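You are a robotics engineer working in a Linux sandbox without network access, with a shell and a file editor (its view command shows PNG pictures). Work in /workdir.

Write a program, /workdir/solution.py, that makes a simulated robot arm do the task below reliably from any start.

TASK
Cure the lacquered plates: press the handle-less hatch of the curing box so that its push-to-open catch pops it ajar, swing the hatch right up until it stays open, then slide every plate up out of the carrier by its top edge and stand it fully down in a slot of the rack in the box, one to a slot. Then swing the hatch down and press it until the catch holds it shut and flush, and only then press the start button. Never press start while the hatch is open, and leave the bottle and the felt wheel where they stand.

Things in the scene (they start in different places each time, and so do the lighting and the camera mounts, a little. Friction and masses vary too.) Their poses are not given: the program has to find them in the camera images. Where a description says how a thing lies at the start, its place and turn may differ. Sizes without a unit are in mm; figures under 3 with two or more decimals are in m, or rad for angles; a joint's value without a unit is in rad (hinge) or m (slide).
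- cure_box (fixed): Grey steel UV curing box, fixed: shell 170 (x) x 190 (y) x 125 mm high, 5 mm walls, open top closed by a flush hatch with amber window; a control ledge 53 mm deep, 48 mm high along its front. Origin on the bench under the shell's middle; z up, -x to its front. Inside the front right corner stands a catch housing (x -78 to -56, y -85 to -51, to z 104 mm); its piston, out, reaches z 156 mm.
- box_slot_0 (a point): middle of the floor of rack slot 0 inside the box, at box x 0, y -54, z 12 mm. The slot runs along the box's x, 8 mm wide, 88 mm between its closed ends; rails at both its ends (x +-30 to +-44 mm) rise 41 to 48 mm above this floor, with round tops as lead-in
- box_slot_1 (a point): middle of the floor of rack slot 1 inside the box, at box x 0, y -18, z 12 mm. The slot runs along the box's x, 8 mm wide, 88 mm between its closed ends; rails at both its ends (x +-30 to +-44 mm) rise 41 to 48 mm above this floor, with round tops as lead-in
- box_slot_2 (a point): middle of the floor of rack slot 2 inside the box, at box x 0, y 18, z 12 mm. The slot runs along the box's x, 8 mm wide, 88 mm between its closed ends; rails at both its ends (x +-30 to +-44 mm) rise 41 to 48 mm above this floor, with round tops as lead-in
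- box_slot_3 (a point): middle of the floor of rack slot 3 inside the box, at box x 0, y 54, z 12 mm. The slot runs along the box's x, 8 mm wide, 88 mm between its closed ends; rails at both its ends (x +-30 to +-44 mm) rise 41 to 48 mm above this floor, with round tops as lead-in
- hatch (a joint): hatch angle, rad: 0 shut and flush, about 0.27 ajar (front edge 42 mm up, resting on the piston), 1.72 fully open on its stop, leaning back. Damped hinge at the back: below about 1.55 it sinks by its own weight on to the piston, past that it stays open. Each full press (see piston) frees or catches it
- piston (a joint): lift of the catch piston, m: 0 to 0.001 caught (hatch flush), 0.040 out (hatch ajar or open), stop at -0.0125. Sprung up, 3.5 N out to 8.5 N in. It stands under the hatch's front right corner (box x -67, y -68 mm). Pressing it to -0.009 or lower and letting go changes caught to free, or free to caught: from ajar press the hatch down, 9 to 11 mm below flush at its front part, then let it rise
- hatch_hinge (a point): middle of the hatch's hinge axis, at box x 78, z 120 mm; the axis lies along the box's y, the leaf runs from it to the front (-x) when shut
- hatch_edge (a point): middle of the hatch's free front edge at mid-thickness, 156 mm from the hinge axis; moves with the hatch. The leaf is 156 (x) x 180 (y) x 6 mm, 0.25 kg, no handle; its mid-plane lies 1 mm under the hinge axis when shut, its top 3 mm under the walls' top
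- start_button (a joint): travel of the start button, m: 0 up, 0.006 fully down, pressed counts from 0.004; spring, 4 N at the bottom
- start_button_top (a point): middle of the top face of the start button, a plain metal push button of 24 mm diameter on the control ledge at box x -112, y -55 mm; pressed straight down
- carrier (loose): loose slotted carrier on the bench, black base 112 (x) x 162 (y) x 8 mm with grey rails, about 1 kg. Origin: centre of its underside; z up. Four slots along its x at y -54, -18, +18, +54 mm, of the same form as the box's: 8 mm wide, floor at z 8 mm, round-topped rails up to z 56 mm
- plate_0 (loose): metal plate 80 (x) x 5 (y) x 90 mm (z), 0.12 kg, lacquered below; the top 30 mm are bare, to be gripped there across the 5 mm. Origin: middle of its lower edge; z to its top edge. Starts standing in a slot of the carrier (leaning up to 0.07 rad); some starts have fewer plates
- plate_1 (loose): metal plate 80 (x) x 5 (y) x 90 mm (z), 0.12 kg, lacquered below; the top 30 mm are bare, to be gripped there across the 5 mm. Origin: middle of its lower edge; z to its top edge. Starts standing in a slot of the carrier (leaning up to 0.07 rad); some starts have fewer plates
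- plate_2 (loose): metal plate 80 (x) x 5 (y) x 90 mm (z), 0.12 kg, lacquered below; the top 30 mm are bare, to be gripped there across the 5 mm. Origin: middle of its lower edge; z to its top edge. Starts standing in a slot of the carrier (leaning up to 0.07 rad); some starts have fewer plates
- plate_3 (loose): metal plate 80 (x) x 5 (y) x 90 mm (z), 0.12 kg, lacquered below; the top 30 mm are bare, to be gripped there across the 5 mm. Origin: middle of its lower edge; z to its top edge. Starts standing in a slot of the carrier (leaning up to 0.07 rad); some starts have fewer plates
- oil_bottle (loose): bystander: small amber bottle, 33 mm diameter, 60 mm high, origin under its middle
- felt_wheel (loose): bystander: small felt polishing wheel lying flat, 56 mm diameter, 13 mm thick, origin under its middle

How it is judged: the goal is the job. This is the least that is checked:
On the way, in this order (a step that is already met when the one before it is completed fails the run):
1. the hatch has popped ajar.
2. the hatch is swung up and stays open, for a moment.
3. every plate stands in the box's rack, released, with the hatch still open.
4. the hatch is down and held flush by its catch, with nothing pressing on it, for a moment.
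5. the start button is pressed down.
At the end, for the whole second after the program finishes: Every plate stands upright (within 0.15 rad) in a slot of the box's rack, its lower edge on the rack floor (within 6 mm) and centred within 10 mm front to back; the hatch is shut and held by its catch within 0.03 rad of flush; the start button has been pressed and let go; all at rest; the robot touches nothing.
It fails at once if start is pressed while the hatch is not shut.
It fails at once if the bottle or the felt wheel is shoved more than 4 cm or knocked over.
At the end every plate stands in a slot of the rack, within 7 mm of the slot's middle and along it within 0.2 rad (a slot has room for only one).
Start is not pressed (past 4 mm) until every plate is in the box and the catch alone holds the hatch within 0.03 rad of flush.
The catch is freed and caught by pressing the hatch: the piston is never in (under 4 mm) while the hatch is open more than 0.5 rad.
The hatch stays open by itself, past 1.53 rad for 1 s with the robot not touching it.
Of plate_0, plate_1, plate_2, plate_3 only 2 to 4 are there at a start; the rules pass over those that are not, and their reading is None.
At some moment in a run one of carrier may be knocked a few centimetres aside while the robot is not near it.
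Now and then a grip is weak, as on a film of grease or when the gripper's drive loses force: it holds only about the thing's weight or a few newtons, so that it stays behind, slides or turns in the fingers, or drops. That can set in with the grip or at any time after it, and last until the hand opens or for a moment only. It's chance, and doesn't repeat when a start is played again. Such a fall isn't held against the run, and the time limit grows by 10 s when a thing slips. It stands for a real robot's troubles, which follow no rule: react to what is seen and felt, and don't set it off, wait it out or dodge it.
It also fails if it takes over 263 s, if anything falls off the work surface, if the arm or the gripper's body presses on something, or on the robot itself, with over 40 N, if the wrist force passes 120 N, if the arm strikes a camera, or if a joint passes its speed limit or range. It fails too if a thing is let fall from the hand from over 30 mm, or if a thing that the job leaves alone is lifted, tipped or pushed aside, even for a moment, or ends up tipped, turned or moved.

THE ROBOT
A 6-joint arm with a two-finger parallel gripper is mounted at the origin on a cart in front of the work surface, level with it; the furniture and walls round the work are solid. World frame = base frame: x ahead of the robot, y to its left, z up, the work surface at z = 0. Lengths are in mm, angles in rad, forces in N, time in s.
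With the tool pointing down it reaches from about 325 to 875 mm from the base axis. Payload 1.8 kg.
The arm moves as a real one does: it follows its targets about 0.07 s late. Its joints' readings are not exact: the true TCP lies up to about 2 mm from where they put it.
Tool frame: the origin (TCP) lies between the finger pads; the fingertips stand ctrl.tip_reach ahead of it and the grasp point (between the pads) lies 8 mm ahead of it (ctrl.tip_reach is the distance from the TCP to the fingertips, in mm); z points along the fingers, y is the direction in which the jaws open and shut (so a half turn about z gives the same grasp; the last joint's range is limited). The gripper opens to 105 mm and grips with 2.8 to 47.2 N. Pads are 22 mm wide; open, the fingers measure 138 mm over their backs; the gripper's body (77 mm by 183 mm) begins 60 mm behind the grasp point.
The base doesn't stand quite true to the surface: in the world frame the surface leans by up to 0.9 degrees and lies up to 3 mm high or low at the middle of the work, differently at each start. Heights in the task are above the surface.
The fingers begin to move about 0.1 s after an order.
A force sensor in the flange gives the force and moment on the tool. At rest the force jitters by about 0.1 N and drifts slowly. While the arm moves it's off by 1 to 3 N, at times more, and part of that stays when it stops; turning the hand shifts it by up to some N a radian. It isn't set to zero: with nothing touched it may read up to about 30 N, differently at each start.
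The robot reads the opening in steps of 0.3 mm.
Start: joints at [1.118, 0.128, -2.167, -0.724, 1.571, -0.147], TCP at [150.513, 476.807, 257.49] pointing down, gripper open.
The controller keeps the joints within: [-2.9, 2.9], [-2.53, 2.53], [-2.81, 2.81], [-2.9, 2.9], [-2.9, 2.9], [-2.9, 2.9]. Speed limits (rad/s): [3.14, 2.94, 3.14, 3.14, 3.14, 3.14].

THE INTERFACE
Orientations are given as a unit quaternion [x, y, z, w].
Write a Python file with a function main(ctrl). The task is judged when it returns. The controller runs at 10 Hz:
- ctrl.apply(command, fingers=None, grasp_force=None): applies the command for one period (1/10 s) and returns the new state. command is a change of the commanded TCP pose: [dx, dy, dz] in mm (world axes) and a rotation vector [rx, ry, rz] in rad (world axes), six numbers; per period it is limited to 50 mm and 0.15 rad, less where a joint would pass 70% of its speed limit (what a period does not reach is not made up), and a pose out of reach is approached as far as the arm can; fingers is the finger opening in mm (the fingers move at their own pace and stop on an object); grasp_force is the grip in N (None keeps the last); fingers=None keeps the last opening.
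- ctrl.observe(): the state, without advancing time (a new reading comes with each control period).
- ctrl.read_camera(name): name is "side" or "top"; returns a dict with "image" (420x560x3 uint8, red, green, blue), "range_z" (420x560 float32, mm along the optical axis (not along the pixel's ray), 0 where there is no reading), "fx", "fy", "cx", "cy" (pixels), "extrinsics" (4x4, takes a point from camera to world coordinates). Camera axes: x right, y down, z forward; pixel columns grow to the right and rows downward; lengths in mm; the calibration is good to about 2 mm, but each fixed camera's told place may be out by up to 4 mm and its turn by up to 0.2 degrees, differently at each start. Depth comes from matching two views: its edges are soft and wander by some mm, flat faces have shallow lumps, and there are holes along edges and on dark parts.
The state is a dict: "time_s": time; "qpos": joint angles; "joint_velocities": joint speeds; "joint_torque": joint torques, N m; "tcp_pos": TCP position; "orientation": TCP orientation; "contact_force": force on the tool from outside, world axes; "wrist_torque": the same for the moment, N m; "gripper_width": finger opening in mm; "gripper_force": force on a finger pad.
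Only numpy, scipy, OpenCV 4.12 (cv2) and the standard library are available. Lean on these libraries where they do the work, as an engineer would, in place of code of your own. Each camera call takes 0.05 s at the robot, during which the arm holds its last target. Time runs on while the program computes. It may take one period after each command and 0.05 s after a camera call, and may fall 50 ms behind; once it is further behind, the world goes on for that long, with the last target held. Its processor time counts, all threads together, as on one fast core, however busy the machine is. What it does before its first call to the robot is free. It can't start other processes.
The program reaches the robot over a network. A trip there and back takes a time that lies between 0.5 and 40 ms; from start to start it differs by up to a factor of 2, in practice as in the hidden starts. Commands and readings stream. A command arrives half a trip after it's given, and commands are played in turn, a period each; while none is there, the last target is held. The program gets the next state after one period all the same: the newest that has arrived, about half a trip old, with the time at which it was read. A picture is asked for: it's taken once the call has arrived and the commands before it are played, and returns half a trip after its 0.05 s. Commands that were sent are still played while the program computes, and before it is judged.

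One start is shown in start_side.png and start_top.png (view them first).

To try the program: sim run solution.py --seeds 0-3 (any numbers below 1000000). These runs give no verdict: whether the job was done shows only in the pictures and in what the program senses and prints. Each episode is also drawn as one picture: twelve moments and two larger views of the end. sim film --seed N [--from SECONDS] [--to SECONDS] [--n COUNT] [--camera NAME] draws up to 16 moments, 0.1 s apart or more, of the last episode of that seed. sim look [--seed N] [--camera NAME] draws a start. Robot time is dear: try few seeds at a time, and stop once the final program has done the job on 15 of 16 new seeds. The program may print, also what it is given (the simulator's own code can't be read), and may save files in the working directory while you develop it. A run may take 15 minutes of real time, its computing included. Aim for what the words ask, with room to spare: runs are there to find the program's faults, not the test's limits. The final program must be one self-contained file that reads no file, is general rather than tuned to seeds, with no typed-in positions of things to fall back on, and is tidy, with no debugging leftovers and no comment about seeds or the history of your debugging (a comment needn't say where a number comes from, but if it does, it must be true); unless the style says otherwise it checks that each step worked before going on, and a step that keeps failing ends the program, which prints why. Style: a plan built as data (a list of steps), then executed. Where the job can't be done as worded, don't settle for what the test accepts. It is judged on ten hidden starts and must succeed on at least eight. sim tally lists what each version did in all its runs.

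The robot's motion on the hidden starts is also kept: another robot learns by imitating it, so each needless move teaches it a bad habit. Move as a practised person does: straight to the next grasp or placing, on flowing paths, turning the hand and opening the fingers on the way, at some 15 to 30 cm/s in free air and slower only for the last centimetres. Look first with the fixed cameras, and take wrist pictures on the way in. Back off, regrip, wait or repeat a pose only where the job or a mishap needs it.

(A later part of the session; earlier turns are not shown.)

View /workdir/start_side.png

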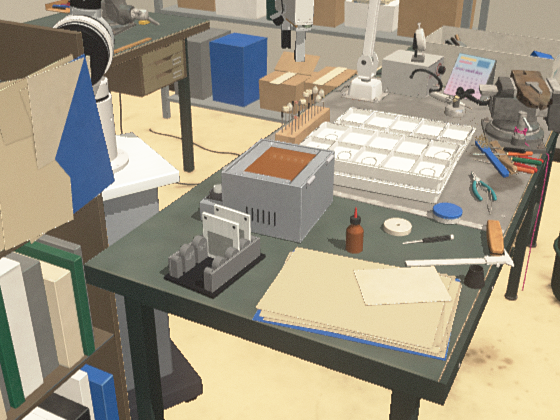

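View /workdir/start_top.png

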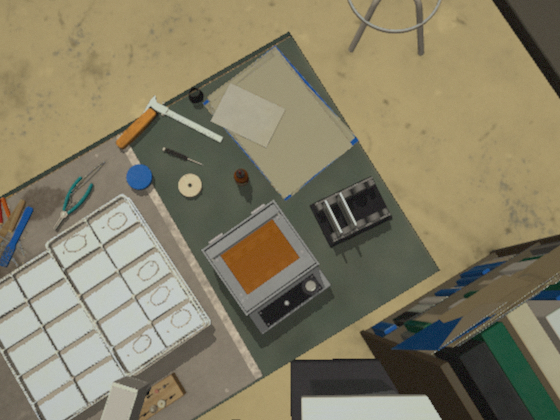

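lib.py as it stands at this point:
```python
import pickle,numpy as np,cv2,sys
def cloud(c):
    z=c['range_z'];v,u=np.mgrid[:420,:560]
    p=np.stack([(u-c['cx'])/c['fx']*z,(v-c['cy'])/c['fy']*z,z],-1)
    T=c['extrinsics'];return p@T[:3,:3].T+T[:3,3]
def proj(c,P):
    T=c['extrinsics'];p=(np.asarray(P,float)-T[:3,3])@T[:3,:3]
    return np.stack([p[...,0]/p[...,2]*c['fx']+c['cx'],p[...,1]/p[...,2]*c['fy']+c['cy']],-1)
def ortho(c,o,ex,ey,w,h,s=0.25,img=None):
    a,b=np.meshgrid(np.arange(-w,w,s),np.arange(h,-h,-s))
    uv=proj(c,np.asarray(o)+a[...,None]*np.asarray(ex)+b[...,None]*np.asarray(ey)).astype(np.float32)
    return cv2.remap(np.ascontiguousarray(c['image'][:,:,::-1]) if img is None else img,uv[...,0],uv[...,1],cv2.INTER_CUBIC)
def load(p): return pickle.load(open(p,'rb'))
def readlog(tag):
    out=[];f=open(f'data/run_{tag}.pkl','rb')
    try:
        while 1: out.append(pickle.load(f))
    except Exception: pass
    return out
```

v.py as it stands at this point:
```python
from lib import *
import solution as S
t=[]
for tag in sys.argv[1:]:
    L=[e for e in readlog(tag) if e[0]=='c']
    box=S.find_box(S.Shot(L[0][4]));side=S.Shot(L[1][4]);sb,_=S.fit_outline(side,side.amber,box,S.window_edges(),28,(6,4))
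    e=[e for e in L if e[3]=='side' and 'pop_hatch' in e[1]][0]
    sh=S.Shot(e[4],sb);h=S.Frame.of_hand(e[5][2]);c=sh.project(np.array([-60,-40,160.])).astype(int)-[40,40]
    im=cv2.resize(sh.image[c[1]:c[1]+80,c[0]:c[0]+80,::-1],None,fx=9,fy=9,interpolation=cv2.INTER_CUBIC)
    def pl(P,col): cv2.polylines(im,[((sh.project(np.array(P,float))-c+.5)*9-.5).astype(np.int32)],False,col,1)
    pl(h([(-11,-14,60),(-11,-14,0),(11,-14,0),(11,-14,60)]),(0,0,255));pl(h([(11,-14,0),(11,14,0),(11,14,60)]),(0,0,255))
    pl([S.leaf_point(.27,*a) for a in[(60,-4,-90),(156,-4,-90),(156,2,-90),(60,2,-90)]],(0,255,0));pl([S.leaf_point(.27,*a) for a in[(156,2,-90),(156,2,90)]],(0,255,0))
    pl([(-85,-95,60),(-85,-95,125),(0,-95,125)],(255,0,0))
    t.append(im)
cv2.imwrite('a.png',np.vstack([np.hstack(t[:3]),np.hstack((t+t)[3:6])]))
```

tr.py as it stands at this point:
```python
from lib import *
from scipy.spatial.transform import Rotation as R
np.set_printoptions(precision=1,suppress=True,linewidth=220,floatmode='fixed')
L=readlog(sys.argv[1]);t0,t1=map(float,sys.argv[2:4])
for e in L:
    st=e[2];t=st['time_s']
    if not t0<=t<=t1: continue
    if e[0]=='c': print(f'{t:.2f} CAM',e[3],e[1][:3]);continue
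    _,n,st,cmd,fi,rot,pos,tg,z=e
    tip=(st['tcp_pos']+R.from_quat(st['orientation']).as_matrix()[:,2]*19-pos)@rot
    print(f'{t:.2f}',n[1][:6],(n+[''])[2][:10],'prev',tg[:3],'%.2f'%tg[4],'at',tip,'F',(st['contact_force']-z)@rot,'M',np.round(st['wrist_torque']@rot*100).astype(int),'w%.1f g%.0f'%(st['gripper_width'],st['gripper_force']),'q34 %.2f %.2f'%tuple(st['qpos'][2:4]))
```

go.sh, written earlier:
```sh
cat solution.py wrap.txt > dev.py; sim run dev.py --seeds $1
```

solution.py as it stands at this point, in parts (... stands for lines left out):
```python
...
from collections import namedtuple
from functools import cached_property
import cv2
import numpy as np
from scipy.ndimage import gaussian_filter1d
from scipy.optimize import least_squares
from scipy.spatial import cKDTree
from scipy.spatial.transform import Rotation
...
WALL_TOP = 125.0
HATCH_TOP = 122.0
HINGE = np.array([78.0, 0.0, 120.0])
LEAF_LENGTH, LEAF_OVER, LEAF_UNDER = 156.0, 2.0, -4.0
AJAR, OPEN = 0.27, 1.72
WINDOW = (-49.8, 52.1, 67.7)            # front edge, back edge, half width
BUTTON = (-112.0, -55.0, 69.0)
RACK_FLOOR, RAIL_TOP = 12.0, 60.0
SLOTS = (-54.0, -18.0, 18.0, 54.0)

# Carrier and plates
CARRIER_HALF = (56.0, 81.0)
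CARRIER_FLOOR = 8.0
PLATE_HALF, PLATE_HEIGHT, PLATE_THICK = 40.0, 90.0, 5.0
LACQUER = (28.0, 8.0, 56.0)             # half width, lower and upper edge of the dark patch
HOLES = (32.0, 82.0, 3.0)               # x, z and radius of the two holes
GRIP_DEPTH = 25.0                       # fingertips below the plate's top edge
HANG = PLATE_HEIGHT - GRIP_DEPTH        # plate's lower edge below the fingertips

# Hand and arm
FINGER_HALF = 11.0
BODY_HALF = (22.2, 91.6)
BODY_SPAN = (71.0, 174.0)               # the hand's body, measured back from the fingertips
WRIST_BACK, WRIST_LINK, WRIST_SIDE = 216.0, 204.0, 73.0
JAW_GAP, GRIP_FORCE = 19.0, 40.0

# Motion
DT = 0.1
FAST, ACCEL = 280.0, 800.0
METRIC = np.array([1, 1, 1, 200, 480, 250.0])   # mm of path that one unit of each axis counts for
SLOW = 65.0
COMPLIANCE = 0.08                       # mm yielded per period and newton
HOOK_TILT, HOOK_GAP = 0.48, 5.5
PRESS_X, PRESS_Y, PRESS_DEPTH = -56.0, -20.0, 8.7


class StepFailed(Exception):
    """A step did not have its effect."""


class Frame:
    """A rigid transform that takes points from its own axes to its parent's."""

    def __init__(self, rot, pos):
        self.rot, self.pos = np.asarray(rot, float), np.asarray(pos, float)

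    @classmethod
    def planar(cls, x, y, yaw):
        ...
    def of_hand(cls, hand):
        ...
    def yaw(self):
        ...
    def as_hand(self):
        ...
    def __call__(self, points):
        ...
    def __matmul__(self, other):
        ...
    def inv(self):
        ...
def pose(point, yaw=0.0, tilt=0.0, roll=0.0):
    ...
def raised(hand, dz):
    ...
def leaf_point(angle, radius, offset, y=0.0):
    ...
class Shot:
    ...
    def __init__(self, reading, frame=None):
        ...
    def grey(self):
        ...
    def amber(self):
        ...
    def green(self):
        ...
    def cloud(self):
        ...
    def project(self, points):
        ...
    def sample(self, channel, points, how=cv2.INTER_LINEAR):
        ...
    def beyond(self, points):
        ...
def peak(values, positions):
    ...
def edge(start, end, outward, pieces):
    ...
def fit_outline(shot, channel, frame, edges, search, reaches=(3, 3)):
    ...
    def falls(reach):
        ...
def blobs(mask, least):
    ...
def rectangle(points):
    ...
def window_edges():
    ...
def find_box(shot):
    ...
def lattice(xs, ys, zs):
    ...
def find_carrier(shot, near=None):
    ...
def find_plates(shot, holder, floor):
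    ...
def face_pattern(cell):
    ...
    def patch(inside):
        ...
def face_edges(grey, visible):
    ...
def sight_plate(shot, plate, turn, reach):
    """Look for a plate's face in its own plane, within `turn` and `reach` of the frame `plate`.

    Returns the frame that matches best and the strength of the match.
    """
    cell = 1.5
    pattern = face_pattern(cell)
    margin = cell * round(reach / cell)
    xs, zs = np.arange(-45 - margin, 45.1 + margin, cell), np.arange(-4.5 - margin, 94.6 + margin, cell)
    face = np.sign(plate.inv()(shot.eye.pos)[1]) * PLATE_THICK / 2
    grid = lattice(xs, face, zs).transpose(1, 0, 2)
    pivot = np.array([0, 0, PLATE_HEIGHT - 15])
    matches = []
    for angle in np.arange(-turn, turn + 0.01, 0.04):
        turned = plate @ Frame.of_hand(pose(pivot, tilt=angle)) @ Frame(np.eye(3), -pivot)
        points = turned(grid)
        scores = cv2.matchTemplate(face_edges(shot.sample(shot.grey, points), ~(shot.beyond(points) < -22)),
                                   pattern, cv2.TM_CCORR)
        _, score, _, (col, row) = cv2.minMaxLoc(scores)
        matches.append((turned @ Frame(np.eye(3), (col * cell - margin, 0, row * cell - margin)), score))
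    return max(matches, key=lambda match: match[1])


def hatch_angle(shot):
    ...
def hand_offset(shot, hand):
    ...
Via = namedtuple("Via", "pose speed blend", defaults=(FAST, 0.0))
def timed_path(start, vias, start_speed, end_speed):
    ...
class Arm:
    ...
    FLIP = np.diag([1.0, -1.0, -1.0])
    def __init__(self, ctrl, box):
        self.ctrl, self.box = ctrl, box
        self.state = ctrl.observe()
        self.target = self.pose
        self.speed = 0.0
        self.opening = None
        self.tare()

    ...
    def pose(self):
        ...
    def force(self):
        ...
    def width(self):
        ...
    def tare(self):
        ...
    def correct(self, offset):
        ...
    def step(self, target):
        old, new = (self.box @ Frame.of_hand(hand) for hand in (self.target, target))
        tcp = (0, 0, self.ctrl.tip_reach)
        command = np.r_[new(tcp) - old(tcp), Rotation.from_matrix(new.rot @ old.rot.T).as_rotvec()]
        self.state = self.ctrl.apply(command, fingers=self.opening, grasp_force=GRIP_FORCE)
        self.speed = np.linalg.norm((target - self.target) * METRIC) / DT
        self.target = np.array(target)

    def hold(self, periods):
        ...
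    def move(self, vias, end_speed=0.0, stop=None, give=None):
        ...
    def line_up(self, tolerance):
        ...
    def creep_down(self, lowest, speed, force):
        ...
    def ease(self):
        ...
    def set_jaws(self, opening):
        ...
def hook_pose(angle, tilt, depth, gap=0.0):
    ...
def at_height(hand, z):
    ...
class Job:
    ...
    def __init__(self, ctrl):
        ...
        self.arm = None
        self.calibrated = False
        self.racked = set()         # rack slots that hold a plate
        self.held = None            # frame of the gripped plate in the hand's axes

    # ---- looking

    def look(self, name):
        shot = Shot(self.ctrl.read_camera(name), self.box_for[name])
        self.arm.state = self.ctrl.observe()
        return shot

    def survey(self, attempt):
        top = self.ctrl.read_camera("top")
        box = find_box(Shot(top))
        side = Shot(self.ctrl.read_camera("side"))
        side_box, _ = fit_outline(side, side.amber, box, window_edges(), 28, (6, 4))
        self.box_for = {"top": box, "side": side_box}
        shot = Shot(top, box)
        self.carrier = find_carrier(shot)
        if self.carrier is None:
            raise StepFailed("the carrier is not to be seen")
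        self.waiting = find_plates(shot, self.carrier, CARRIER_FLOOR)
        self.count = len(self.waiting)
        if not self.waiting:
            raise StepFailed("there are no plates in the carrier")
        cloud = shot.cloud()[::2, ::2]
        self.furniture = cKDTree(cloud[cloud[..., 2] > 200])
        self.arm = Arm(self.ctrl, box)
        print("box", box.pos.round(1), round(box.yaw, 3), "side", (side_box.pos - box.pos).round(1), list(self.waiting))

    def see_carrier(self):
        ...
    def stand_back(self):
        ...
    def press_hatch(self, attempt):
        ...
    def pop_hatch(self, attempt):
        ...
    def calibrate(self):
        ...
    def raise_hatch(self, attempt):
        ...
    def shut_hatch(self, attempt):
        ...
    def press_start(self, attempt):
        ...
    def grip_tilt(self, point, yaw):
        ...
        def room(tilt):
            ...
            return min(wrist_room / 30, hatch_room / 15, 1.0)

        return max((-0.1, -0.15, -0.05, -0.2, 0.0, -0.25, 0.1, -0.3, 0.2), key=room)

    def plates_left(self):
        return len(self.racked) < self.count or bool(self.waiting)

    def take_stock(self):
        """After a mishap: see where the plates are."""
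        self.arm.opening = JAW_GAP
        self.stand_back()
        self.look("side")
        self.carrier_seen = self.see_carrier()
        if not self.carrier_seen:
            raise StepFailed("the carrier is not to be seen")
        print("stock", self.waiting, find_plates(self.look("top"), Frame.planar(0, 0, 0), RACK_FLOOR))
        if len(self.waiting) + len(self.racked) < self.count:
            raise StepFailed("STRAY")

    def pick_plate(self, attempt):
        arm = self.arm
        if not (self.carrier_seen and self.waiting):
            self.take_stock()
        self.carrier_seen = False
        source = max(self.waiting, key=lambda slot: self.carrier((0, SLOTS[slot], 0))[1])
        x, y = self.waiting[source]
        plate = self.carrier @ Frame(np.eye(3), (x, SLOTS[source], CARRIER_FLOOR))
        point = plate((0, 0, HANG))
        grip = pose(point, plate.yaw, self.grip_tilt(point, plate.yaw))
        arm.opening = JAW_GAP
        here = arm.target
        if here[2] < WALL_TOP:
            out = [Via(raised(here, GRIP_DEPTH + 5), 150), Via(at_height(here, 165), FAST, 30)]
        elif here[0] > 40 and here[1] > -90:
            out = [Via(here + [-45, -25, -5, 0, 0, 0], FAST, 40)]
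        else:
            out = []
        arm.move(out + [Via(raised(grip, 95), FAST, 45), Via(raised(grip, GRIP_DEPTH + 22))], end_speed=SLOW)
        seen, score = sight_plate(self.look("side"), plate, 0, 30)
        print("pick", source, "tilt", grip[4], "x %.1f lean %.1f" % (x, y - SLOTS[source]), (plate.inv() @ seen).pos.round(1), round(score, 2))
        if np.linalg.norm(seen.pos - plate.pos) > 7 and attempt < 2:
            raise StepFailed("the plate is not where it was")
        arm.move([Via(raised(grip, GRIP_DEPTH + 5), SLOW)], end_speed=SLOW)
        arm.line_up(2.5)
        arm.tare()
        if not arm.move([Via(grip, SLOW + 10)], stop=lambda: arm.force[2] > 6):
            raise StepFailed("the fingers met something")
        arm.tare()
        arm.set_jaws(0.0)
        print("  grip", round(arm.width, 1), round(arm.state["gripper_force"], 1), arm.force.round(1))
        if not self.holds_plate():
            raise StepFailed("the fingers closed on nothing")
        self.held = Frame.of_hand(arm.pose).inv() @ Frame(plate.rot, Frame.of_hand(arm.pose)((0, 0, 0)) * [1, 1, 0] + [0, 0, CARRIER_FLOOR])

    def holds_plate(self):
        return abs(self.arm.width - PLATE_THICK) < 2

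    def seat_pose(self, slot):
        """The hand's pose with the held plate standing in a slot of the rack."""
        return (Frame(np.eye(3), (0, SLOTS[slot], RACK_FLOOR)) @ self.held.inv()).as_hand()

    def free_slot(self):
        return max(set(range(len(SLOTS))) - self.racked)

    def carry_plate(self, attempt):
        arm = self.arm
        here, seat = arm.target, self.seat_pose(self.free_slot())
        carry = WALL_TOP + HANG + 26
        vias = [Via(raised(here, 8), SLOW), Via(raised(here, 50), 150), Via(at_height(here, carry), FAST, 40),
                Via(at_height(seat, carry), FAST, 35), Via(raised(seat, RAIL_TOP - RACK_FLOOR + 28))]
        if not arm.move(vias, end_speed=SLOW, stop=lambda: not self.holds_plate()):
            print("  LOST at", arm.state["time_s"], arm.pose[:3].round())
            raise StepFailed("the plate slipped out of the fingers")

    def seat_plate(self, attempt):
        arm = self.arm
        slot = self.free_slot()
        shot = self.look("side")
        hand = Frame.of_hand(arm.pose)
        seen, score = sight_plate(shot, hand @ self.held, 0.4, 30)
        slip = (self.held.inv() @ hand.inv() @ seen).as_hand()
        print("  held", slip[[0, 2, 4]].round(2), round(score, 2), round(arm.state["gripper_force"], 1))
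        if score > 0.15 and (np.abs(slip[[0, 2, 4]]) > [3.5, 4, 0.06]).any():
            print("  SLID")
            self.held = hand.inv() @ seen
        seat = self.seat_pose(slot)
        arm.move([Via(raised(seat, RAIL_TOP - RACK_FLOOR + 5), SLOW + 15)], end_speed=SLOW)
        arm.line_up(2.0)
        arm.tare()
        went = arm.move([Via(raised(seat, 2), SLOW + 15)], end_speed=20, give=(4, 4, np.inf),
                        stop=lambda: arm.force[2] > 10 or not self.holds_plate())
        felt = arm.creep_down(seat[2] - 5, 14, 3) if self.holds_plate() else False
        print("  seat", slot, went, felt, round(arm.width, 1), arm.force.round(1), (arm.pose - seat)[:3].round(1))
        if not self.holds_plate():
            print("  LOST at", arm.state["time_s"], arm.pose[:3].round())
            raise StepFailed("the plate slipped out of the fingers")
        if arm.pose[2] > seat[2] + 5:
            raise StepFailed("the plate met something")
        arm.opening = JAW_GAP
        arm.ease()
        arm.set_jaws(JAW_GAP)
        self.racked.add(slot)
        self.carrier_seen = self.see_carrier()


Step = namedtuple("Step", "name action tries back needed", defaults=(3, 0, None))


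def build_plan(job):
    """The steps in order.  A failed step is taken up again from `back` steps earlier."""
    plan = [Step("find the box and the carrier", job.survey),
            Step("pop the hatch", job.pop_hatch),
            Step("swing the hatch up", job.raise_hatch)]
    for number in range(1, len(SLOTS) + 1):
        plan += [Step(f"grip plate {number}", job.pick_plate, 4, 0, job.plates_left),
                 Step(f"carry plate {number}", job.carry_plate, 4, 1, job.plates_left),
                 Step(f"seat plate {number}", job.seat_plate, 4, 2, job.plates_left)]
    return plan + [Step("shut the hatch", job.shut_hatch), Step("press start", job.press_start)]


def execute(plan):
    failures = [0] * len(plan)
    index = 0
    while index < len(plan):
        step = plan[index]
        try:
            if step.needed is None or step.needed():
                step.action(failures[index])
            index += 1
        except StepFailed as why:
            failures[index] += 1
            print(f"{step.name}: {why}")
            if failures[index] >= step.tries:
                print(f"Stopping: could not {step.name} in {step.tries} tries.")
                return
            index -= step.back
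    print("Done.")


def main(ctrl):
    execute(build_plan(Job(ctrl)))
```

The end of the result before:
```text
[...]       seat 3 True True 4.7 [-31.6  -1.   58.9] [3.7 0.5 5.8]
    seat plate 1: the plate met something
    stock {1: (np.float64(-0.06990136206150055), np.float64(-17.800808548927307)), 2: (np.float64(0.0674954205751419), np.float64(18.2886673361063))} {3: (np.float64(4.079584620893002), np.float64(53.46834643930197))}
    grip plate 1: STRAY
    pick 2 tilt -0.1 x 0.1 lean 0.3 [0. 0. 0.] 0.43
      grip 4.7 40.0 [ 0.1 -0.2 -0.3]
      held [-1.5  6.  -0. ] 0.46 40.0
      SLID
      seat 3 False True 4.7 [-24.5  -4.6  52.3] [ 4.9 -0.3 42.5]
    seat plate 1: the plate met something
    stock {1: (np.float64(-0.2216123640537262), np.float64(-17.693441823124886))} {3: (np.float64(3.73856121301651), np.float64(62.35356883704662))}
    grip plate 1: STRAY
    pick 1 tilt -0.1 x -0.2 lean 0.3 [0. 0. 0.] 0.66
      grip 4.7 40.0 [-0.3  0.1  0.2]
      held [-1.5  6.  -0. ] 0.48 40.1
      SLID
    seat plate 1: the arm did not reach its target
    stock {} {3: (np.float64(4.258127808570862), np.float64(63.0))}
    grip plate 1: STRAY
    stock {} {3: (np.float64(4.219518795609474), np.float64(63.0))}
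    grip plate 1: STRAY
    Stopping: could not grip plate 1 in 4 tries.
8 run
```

```bash
cd /workdir; cat > v.py <<'E'
from lib import *
t=[]
for tag in sys.argv[1:]:
    L=[e for e in readlog(tag) if e[0]=='c' and 'take_stock' in e[1]]
    a=[e for e in L if e[3]=='top'][-1];b=[e for e in L if e[3]=='side'][-1]
    t.append(np.hstack([cv2.resize(a[4]['image'][150:350,190:430,::-1],None,fx=2.2,fy=2.2,interpolation=cv2.INTER_CUBIC),cv2.resize(b[4]['image'][110:310,140:380,::-1],None,fx=2.2,fy=2.2,interpolation=cv2.INTER_CUBIC)]))
cv2.imwrite('a.png',np.vstack([np.hstack(t[k:k+2]) for k in range(0,len(t),2)]))
E
python3 v.py 354952 353126 388248 350153 373638 366228 356041 360392;  python3 tr.py 373638 13.8 15.5 | cut -c1-150
```

View /workdir/a.png

```text
13.88 move pick_plate prev [ -27.8 -155.9  103.0] -0.10 at [ -26.8 -155.2  103.2] F [-0.2 -0.3 -0.3] M [  6 -10  -1] w19.0 g0 q34 -1.99 -0.91
13.98 move pick_plate prev [ -27.8 -155.9   96.4] -0.10 at [ -27.1 -155.4   95.9] F [ 0.1  0.9 -0.9] M [  6 -11   0] w19.0 g0 q34 -2.00 -0.93
14.08 move pick_plate prev [ -27.8 -155.9   89.7] -0.10 at [ -27.3 -155.5   88.7] F [-0.3  0.2 -1.2] M [  8 -11  -2] w19.0 g0 q34 -2.00 -0.94
14.18 move pick_plate prev [ -27.8 -155.9   82.9] -0.10 at [ -27.4 -155.5   81.9] F [ 0.3  0.1 -0.3] M [  7 -12   0] w19.0 g0 q34 -2.00 -0.96
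14.28 move pick_plate prev [ -27.8 -155.9   76.3] -0.10 at [ -27.7 -155.4   75.5] F [-0.3  0.3 -0.5] M [  6 -12   0] w19.0 g0 q34 -2.01 -0.98
14.38 hold set_jaws prev [ -27.8 -155.9   73.0] -0.10 at [ -28.0 -155.2   72.2] F [ 0.1 -0.2 -0.4] M [  5 -12   0] w19.0 g0 q34 -2.01 -0.99
14.48 hold set_jaws prev [ -27.8 -155.9   73.0] -0.10 at [ -27.9 -155.3   72.3] F [ 0.4 -0.2 -0.0] M [  6 -12  -1] w10.0 g0 q34 -2.01 -0.99
14.58 hold set_jaws prev [ -27.8 -155.9   73.0] -0.10 at [ -27.9 -155.3   72.3] F [ 0.4  0.0 -0.2] M [  9 -12  -2] w4.7 g40 q34 -2.01 -0.99
14.68 move carry_plat prev [ -27.8 -155.9   73.0] -0.10 at [ -27.9 -155.3   72.3] F [ 0.3 -0.3 -1.3] M [  7 -13  -1] w4.7 g40 q34 -2.01 -0.99
14.78 move carry_plat prev [ -27.8 -155.9   76.7] -0.10 at [ -28.1 -155.2   75.2] F [ 0.3  0.0 -1.6] M [  4 -18   0] w5.0 g5 q34 -2.01 -0.98
14.88 move carry_plat prev [ -27.8 -155.9   83.5] -0.10 at [ -30.1 -154.4   82.5] F [ 0.5 -0.2 -2.0] M [  4 -17   1] w5.0 g4 q34 -2.01 -0.95
14.98 move carry_plat prev [ -27.8 -155.9   96.0] -0.10 at [ -31.5 -153.7   95.3] F [-0.8 -0.1 -1.5] M [  8 -12   1] w4.7 g4 q34 -2.00 -0.92
15.08 move carry_plat prev [ -27.8 -155.9  110.8] -0.10 at [ -30.8 -154.0  111.5] F [ 0.2 -0.3 -0.1] M [ 10 -15   0] w0.6 g0 q34 -2.00 -0.87
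15.18 move stand_back prev [ -27.8 -155.9  125.7] -0.10 at [ -29.6 -154.6  126.4] F [ 0.5 -0.0  0.1] M [  8 -10  -1] w0.6 g0 q34 -1.99 -0.84
15.28 move stand_back prev [ -27.8 -155.9  129.6] -0.10 at [ -29.2 -154.8  132.5] F [ 0.4 -0.0 -1.7] M [  9 -14  -1] w9.5 g0 q34 -1.98 -0.82
15.38 move stand_back prev [ -27.8 -155.9  141.0] -0.10 at [ -30.5 -154.2  140.7] F [ 0.6  0.9 -2.0] M [ 10 -15   0] w17.9 g0 q34 -1.97 -0.78
15.48 move stand_back prev [ -27.8 -155.9  159.4] -0.10 at [ -30.1 -154.4  159.1] F [-1.0  0.2 -2.0] M [ 10 -14  -1] w19.0 g0 q34 -1.95 -0.72
```

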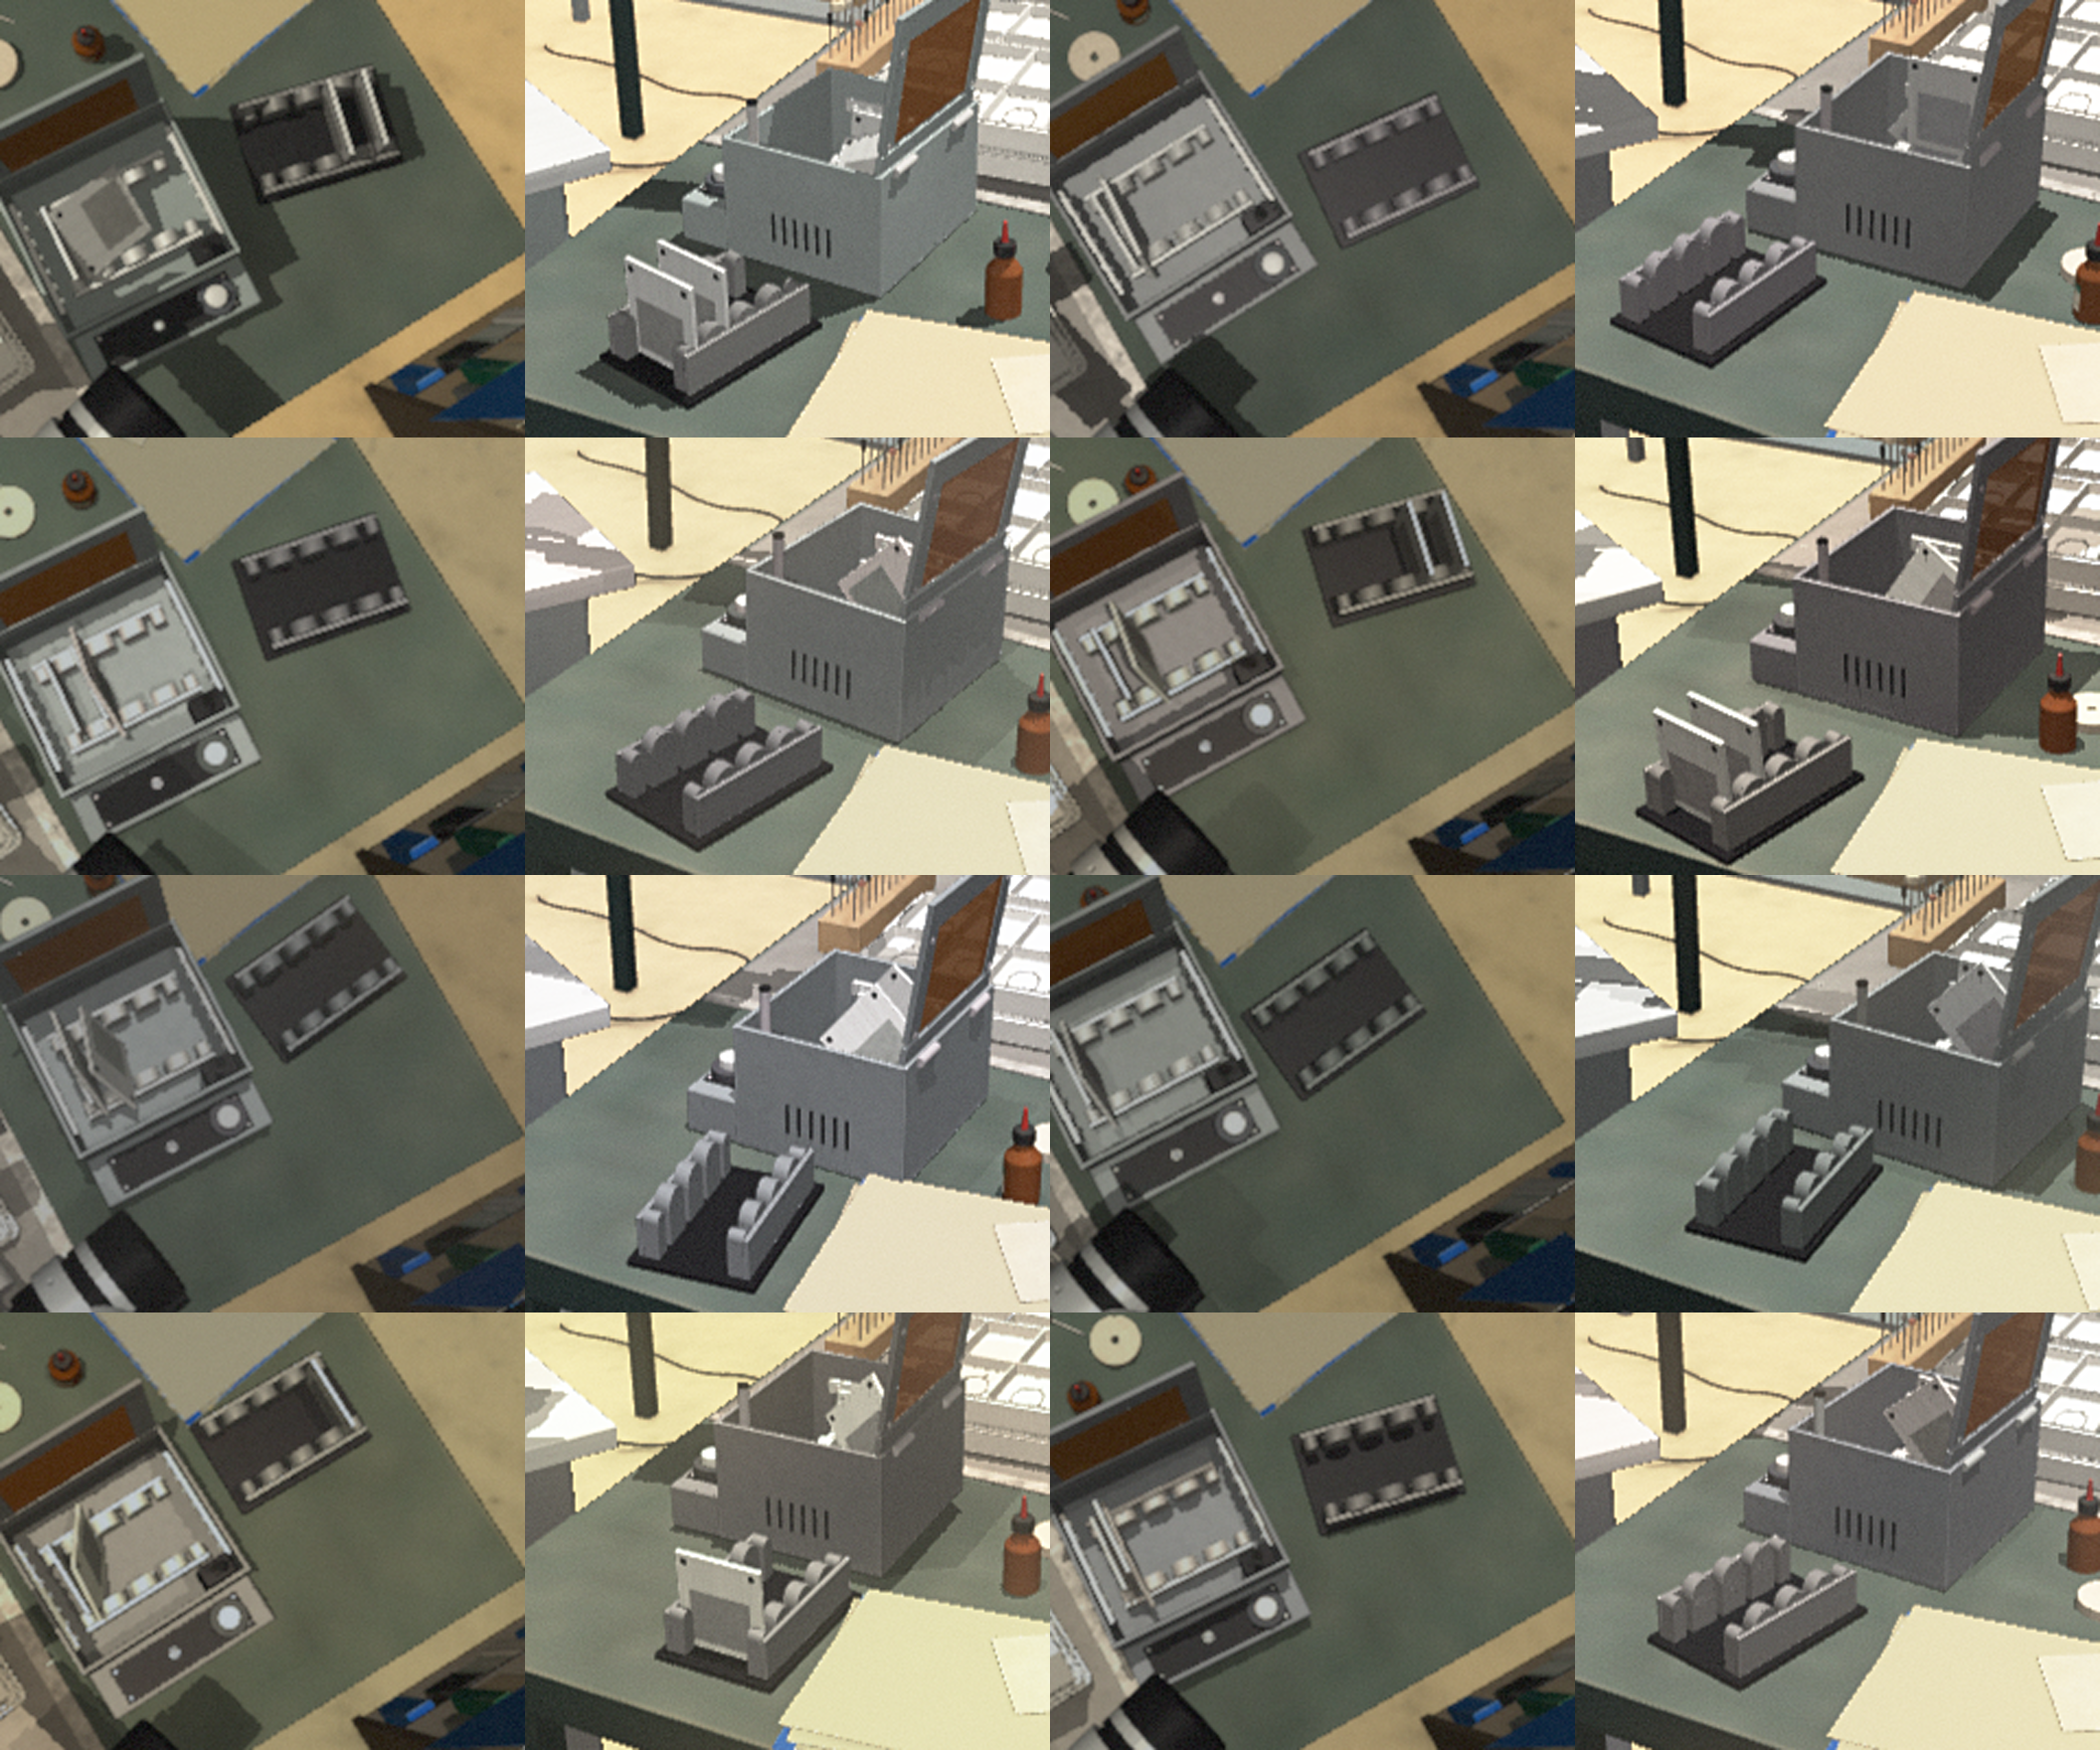

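```bash
cd /workdir; cat > w.py <<'E'
from lib import *
import glob,os
for f in sorted(glob.glob('data/run_*'),key=os.path.getmtime):
    L=[e for e in readlog(f[9:-4]) if e[0]=='s'];seq=[];n=0
    for e in L+[None]:
        if e and e[4]==0 and any(k in ' '.join(e[1]) for k in('carry','seat_','set_jaws')): seq.append(e)
        elif seq:
            n+=1;g=[x[2]['gripper_force'] for x in seq];k=next((i for i,v in enumerate(g) if 0<v or i>2),0)
            if g[k:] and min(g[k:])<36: print(f[9:-4],'t0 %.1f'%seq[k][2]['time_s'],' '.join('%.0f'%v for v in g[k:]),'| w',seq[-1][2]['gripper_width'],seq[-1][7][:3].round())
            seq=[]
    print(f[9:-4],n,'grips')
E
python3 w.py
```

```text
350153 2 grips
388248 t0 10.1 40 40 9 40 40 40 40 40 40 40 40 40 40 40 40 40 40 40 40 40 40 40 40 40 40 40 40 40 40 40 40 40 40 | w 4.742999999999999 [-0. 54. 78.]
388248 3 grips
354952 2 grips
353126 t0 27.6 40 40 5 3 3 0 | w 0.558 [ -58. -288.  110.]
353126 4 grips
366228 t0 26.4 40 40 6 5 3 0 | w 0.558 [ -49. -256.  110.]
366228 4 grips
373638 t0 14.6 40 40 5 4 4 0 | w 0.558 [ -28. -156.  111.]
373638 4 grips
356041 2 grips
360392 3 grips
```

```bash
cd /workdir; python3 - <<'E'
s=open('solution.py').read()
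def rep(a,b,new):
    global s
    i=s.index(a);j=s.index(b,i) if b else len(s);s=s[:i]+new+s[j:]
s=s.replace('''class Frame:''','''class GripLost(StepFailed):
    """The plate is no longer in the hand and has to be gripped anew."""


class Frame:''')
rep("    def look(self","    def survey",'''    def look(self, name):
        """A picture in the box's frame, with the hand's pose at the moment it was taken."""
        arm = self.arm
        start, before = arm.state["time_s"], arm.pose
        shot = Shot(self.ctrl.read_camera(name), self.box_for[name])
        arm.state = self.ctrl.observe()
        share = 1 - EXPOSURE / max(arm.state["time_s"] - start, EXPOSURE)
        shot.hand = before + share * (arm.pose - before)
        return shot

''')
s=s.replace("DT = 0.1\n","DT, EXPOSURE = 0.1, 0.05\n")
s=s.replace("JAW_GAP, GRIP_FORCE = 19.0, 40.0","FINGER_THICK = 15.0\nJAW_GAP, GRIP_FORCE, HARD_GRIP = 19.0, 25.0, 47.0")
s=s.replace("grasp_force=GRIP_FORCE","grasp_force=self.grip").replace("        self.opening = None\n","        self.opening, self.grip = None, GRIP_FORCE\n")
s=s.replace("RACK_FLOOR, RAIL_TOP","PISTON = (-67.0, -68.0, 156.0)\nRACK_FLOOR, RAIL_TOP")
s=s.replace("        matches.append((turned @ Frame(np.eye(3), (col * cell - margin, 0, row * cell - margin)), score))",
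'''        shifts = np.arange(len(scores)) * cell - margin
        matches.append((turned @ Frame(np.eye(3), (peak(scores[row], shifts), 0, peak(scores[:, col], shifts))), score))''')
rep("    def take_stock","Step = namedtuple",'''    def take_stock(self):
        """After a mishap: see where the plates are."""
        self.arm.opening = JAW_GAP
        self.stand_back()
        self.look("side")
        self.carrier_seen = self.see_carrier()
        if not self.carrier_seen:
            raise StepFailed("the carrier is not to be seen")
        print("stock", list(self.waiting), list(find_plates(self.look("top"), Frame.planar(0, 0, 0), RACK_FLOOR)))
        if len(self.waiting) + len(self.racked) < self.count:
            raise StepFailed("STRAY")

    def entry_offset(self, slot):
        """Where across its slot the open jaws best pass over a plate that may lean, next to others that may."""
        top = self.waiting[slot][1]
        offset = top - SLOTS[slot]
        play = (JAW_GAP - PLATE_THICK) / 2
        for side in (1, -1):
            if slot + side in self.waiting:
                spare = abs(self.waiting[slot + side][1] - top) - PLATE_THICK - FINGER_THICK
                offset -= side * max(play - spare / 2, 0)
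        return offset

    def pick_plate(self, attempt):
        arm = self.arm
        if not (self.carrier_seen and self.waiting):
            self.take_stock()
        self.carrier_seen = False
        source = max(self.waiting, key=lambda slot: self.carrier((0, SLOTS[slot], 0))[1])
        x, y = self.waiting[source]
        plate = self.carrier @ Frame(np.eye(3), (x, SLOTS[source], CARRIER_FLOOR))
        over_piston = (np.abs(plate.inv()(PISTON)[:2]) < np.add(BODY_HALF, 15)).all()
        point = plate((0, 0, HANG + 5 * over_piston))
        grip = pose(point, plate.yaw, self.grip_tilt(point, plate.yaw))
        entry = np.r_[plate((0, self.entry_offset(source), PLATE_HEIGHT)), grip[3:]]
        arm.opening, arm.grip = JAW_GAP, GRIP_FORCE
        here = arm.target
        if here[2] < WALL_TOP:
            out = [Via(raised(here, GRIP_DEPTH + 5), 150), Via(at_height(here, 168), FAST, 30)]
        elif here[0] > 40 and here[1] > -90:
            out = [Via(here + [-45, -25, -5, 0, 0, 0], FAST, 40)]
        else:
            out = []
        arm.move(out + [Via(raised(entry, 70), FAST, 45), Via(raised(entry, 22))], end_speed=SLOW)
        leaning = plate @ Frame(np.eye(3), (0, y - SLOTS[source], 0))
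        seen, score = sight_plate(self.look("side"), leaning, 0, 30)
        print("pick", source, "tilt", grip[4], "x %.1f lean %.1f" % (x, y - SLOTS[source]), (leaning.inv() @ seen).pos.round(1), round(score, 2))
        if np.linalg.norm(seen.pos - leaning.pos) > 6 and attempt < 2:
            raise StepFailed("the plate is not where it was")
        arm.move([Via(raised(entry, 5), SLOW)], end_speed=SLOW)
        arm.line_up(2.0)
        arm.tare()
        if not arm.move([Via(raised(entry, -6), SLOW + 10, 5), Via(grip, SLOW + 10)], stop=lambda: arm.force[2] > 6):
            raise StepFailed("the fingers met something")
        self.source = plate
        self.close_on_plate()

    def close_on_plate(self):
        arm = self.arm
        arm.grip = GRIP_FORCE
        arm.set_jaws(0.0)
        if not self.holds_plate():
            raise GripLost("the fingers closed on nothing")
        hand = Frame.of_hand(arm.pose)
        self.held = hand.inv() @ Frame(self.source.rot, np.r_[hand.pos[:2], self.source.pos[2]])

    def holds_plate(self):
        return abs(self.arm.width - PLATE_THICK) < 2

    def grip_is_weak(self):
        return self.arm.state["gripper_force"] < GRIP_FORCE / 2

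    def seat_pose(self, slot):
        """The hand's pose with the held plate standing in a slot of the rack."""
        return (Frame(np.eye(3), (0, SLOTS[slot], RACK_FLOOR)) @ self.held.inv()).as_hand()

    def free_slot(self):
        return max(set(range(len(SLOTS))) - self.racked)

    def carry_plate(self, attempt):
        arm = self.arm
        grip, seat = arm.target, self.seat_pose(self.free_slot())
        carry = WALL_TOP + HANG + 26
        vias = [Via(raised(grip, 8), SLOW), Via(raised(grip, 50), 150), Via(at_height(grip, carry), FAST, 40)]
        over_wall = grip + (seat - grip) * np.clip((-100 - grip[1]) / (seat[1] - grip[1]), 0, 1)
        if abs(over_wall[0]) > 12:
            over_wall[0] = np.clip(over_wall[0], -8, 8)
            vias.append(Via(at_height(over_wall, carry), FAST, 30))
        vias += [Via(at_height(seat, carry), FAST, 35), Via(raised(seat, RAIL_TOP - RACK_FLOOR + 28))]

        def over_source():
            return np.hypot(*(arm.target - grip)[:2]) < 3

        def slipping():
            if self.grip_is_weak():
                print("  WEAK", arm.state["time_s"], arm.pose[:3].round(), round(arm.state["gripper_force"], 1))
                arm.grip = HARD_GRIP
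                return over_source() or not self.holds_plate()
            return False

        if arm.move(vias, end_speed=SLOW, stop=slipping):
            return
        if not over_source():
            raise GripLost("the plate slipped out of the fingers")
        if self.holds_plate():
            arm.tare()
            arm.move([Via(raised(grip, min(arm.target[2] - grip[2], 20)), 150), Via(grip, 40)],
                     stop=lambda: arm.force[2] > 6 or not self.holds_plate())
        if not self.holds_plate() and arm.pose[2] > grip[2] + GRIP_DEPTH - 5:
            self.carrier_seen = True
            raise GripLost("the plate stayed behind")
        arm.set_jaws(JAW_GAP)
        arm.move([Via(grip, SLOW)])
        self.close_on_plate()
        raise StepFailed("the grip went weak, so the plate was set down and gripped again")

    def seat_plate(self, attempt):
        arm = self.arm
        slot = self.free_slot()
        if attempt and arm.target[2] < self.seat_pose(slot)[2] + RAIL_TOP - RACK_FLOOR + 25:
            arm.move([Via(at_height(arm.target, self.seat_pose(slot)[2] + RAIL_TOP - RACK_FLOOR + 35), 120)])
            arm.hold(2)
        shot = self.look("side")
        hand = Frame.of_hand(shot.hand)
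        seen, score = sight_plate(shot, hand @ self.held, 0.4, 30)
        slip = (self.held.inv() @ hand.inv() @ seen).as_hand()
        print("  held", slip[[0, 2, 4]].round(2), round(score, 2), round(arm.state["gripper_force"], 1))
        if score > 0.25 and (attempt or abs(slip[0]) > 3.5 or abs(slip[4]) > 0.06):
            print("  TURNED")
            self.held = hand.inv() @ seen
        elif score > 0.25 and slip[2] < -2.5:
            print("  SLID")
            self.held = self.held @ Frame(np.eye(3), (0, 0, slip[2]))
        seat = self.seat_pose(slot)
        arm.move([Via(raised(seat, RAIL_TOP - RACK_FLOOR + 5), SLOW + 15)], end_speed=SLOW)
        arm.line_up(2.0)
        arm.tare()
        went = arm.move([Via(raised(seat, 2.5), SLOW + 15)], end_speed=20, give=(4, 4, np.inf),
                        stop=lambda: arm.force[2] > 10 or not self.holds_plate())
        felt = self.holds_plate() and arm.creep_down(seat[2] - 6, 14, 3)
        print("  seat", slot, went, felt, round(arm.state["gripper_force"], 1), arm.force.round(1), (arm.pose - seat)[:3].round(1))
        if not self.holds_plate():
            raise GripLost("the plate slipped out of the fingers")
        if arm.pose[2] > seat[2] + GRIP_DEPTH:
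            raise StepFailed("the plate met something")
        arm.opening = JAW_GAP
        arm.ease()
        arm.set_jaws(JAW_GAP)
        self.racked.add(slot)
        self.carrier_seen = self.see_carrier()


''')
s=s.replace("            index -= step.back\n","            if isinstance(why, GripLost):\n                index -= step.back\n")
s=s.replace('''            print(f"{step.name}: {why}")\n''','''            print(f"{step.name}: {why}")\n            if "STRAY" in str(why): return\n''')
open('solution.py','w').write(s)
E
rm old/*; mv data/run_* old/; sh go.sh 2-4 | grep -v "drawn, pic"
```

```text
seed 2: ran (43.98 s, 0.3 s of it while the program computed)
  peaks (forces smoothed over 0.04 s; joint_speed as a share of its limit): {'wrist_N': 34.11, 'joint_speed': 0.62}
  printed:
    LOG 354952
    box [469.  272.4  -1.5] 0.44 side [ 2.9 -3.  -0. ] [0, 1, 2, 3]
    dz -1.968954662485487
    bottom [-55.16 -20.03 111.29] [-5.   0.6 10.5]
    hand [ 2.89 -0.49  0.01] -0.0064 0.48
    pick 3 tilt -0.1 x -0.3 lean 0.2 [-0.2  0.   2. ] 0.41
      held [-1.67  1.08 -0.  ] 0.45 25.0
      seat 3 True True 25.0 [-2.1 -0.1 14.2] [ 2.1  0.4 -0.9]
    pick 2 tilt -0.1 x 0.4 lean 0.6 [-0.   0.   2.2] 0.41
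      held [-1.69  1.19 -0.  ] 0.63 25.0
      seat 2 True True 25.0 [-3.5  0.4 15.9] [ 1.9  0.4 -0.9]
    pick 1 tilt -0.1 x -0.6 lean 1.2 [0.6 0.  2.7] 0.41
      held [-0.94  1.35 -0.  ] 0.8 25.0
      seat 1 True True 25.0 [-3.2  1.1 15.6] [ 1.9  0.3 -0.9]
    pick 0 tilt -0.1 x -1.0 lean 0.8 [0.9 0.  3. ] 0.72
      held [-1.47  1.73 -0.  ] 0.73 25.0
      seat 0 True True 25.0 [-3.1  0.4 15.5] [ 1.9  0.2 -0.8]
    bottom [-54.72 -14.83 111.17] [-6.8  1.5  7.7]
    button [-113.2  -54.6   62.2] [-13.5   4.8  24.4]
    Done.
seed 3: ran (37.83 s, 0.28 s of it while the program computed)
  peaks (forces smoothed over 0.04 s; joint_speed as a share of its limit): {'wrist_N': 35.38, 'joint_speed': 0.55}
  printed:
    LOG 353126
    box [489.4 271.8  -7. ] 0.55 side [1.7 5.7 0. ] [0, 1, 2]
    dz -3.625553324101489
    bottom [-55.05 -19.62 111.27] [-5.   0.9 11. ]
    hand [-1.52 -2.54 -0.  ] -0.0022 0.11
    pick 2 tilt -0.1 x 0.0 lean 0.5 [0.1 0.  1.8] 0.35
      held [-2.03  0.25 -0.  ] 0.69 25.0
      seat 3 True True 25.0 [-3.8  0.3 11.1] [1.6 0.4 0.5]
    pick 1 tilt -0.1 x 0.0 lean 0.2 [0.7 0.  1.5] 0.33
      held [-1.2  -0.58 -0.  ] 0.71 21.9
      seat 2 True True 21.9 [ 0.1 -0.1  3.6] [1.4 0.3 0.2]
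    pick 0 tilt -0.1 x 1.2 lean -0.1 [0.2 0.  1.7] 0.64
      held [-1.67  0.37 -0.  ] 0.7 25.0
      seat 1 True True 25.0 [-1.8  1.2 11.2] [1.6 0.2 0.5]
    bottom [-53.74 -14.6  111.9 ] [-7.8  0.1 10.9]
    button [-113.2  -54.7   62.3] [-11.9   4.7  22.1]
    Done.
seed 4: ran (36.58 s, 0.23 s of it while the program computed)
  peaks (forces smoothed over 0.04 s; joint_speed as a share of its limit): {'wrist_N': 23.01, 'joint_speed': 0.58}
  printed:
    LOG 388248
    box [475.5 263.2   2.3] 0.434 side [ 1.8 -3.5 -0. ] [1, 2, 3]
    dz -0.6196350829686992
    bottom [-55.19 -19.7  111.22] [-4.4  0.7  9.4]
    hand [-3.63  2.45 -0.01] -0.0074 0.54
    pick 3 tilt -0.1 x 0.8 lean 0.6 [-1.5  0.   0.1] 0.4
      held [-0.83 -0.55 -0.  ] 0.42 25.0
      seat 3 True True 25.0 [-1.4  0.3  4.8] [ 1.   0.3 -0.2]
    pick 2 tilt -0.1 x 0.9 lean 0.6 [-1.  -0.  -0.1] 0.39
      held [-0.82  0.39 -0.  ] 0.56 25.0
      seat 2 True True 25.0 [-0.   0.1  4.4] [ 1.   0.3 -0.2]
    pick 1 tilt -0.1 x -0.1 lean 0.5 [-1.5  0.  -0.3] 0.63
      held [-0.32  0.21 -0.  ] 0.77 25.0
      seat 1 True True 25.0 [-0.7 -0.2  4.3] [ 1.   0.2 -0.2]
    bottom [-54.55 -14.24 111.18] [-7.7 -0.5  9. ]
    button [-113.3  -54.5   63.1] [-2.9  1.   8.3]
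    Done.
3 run
```

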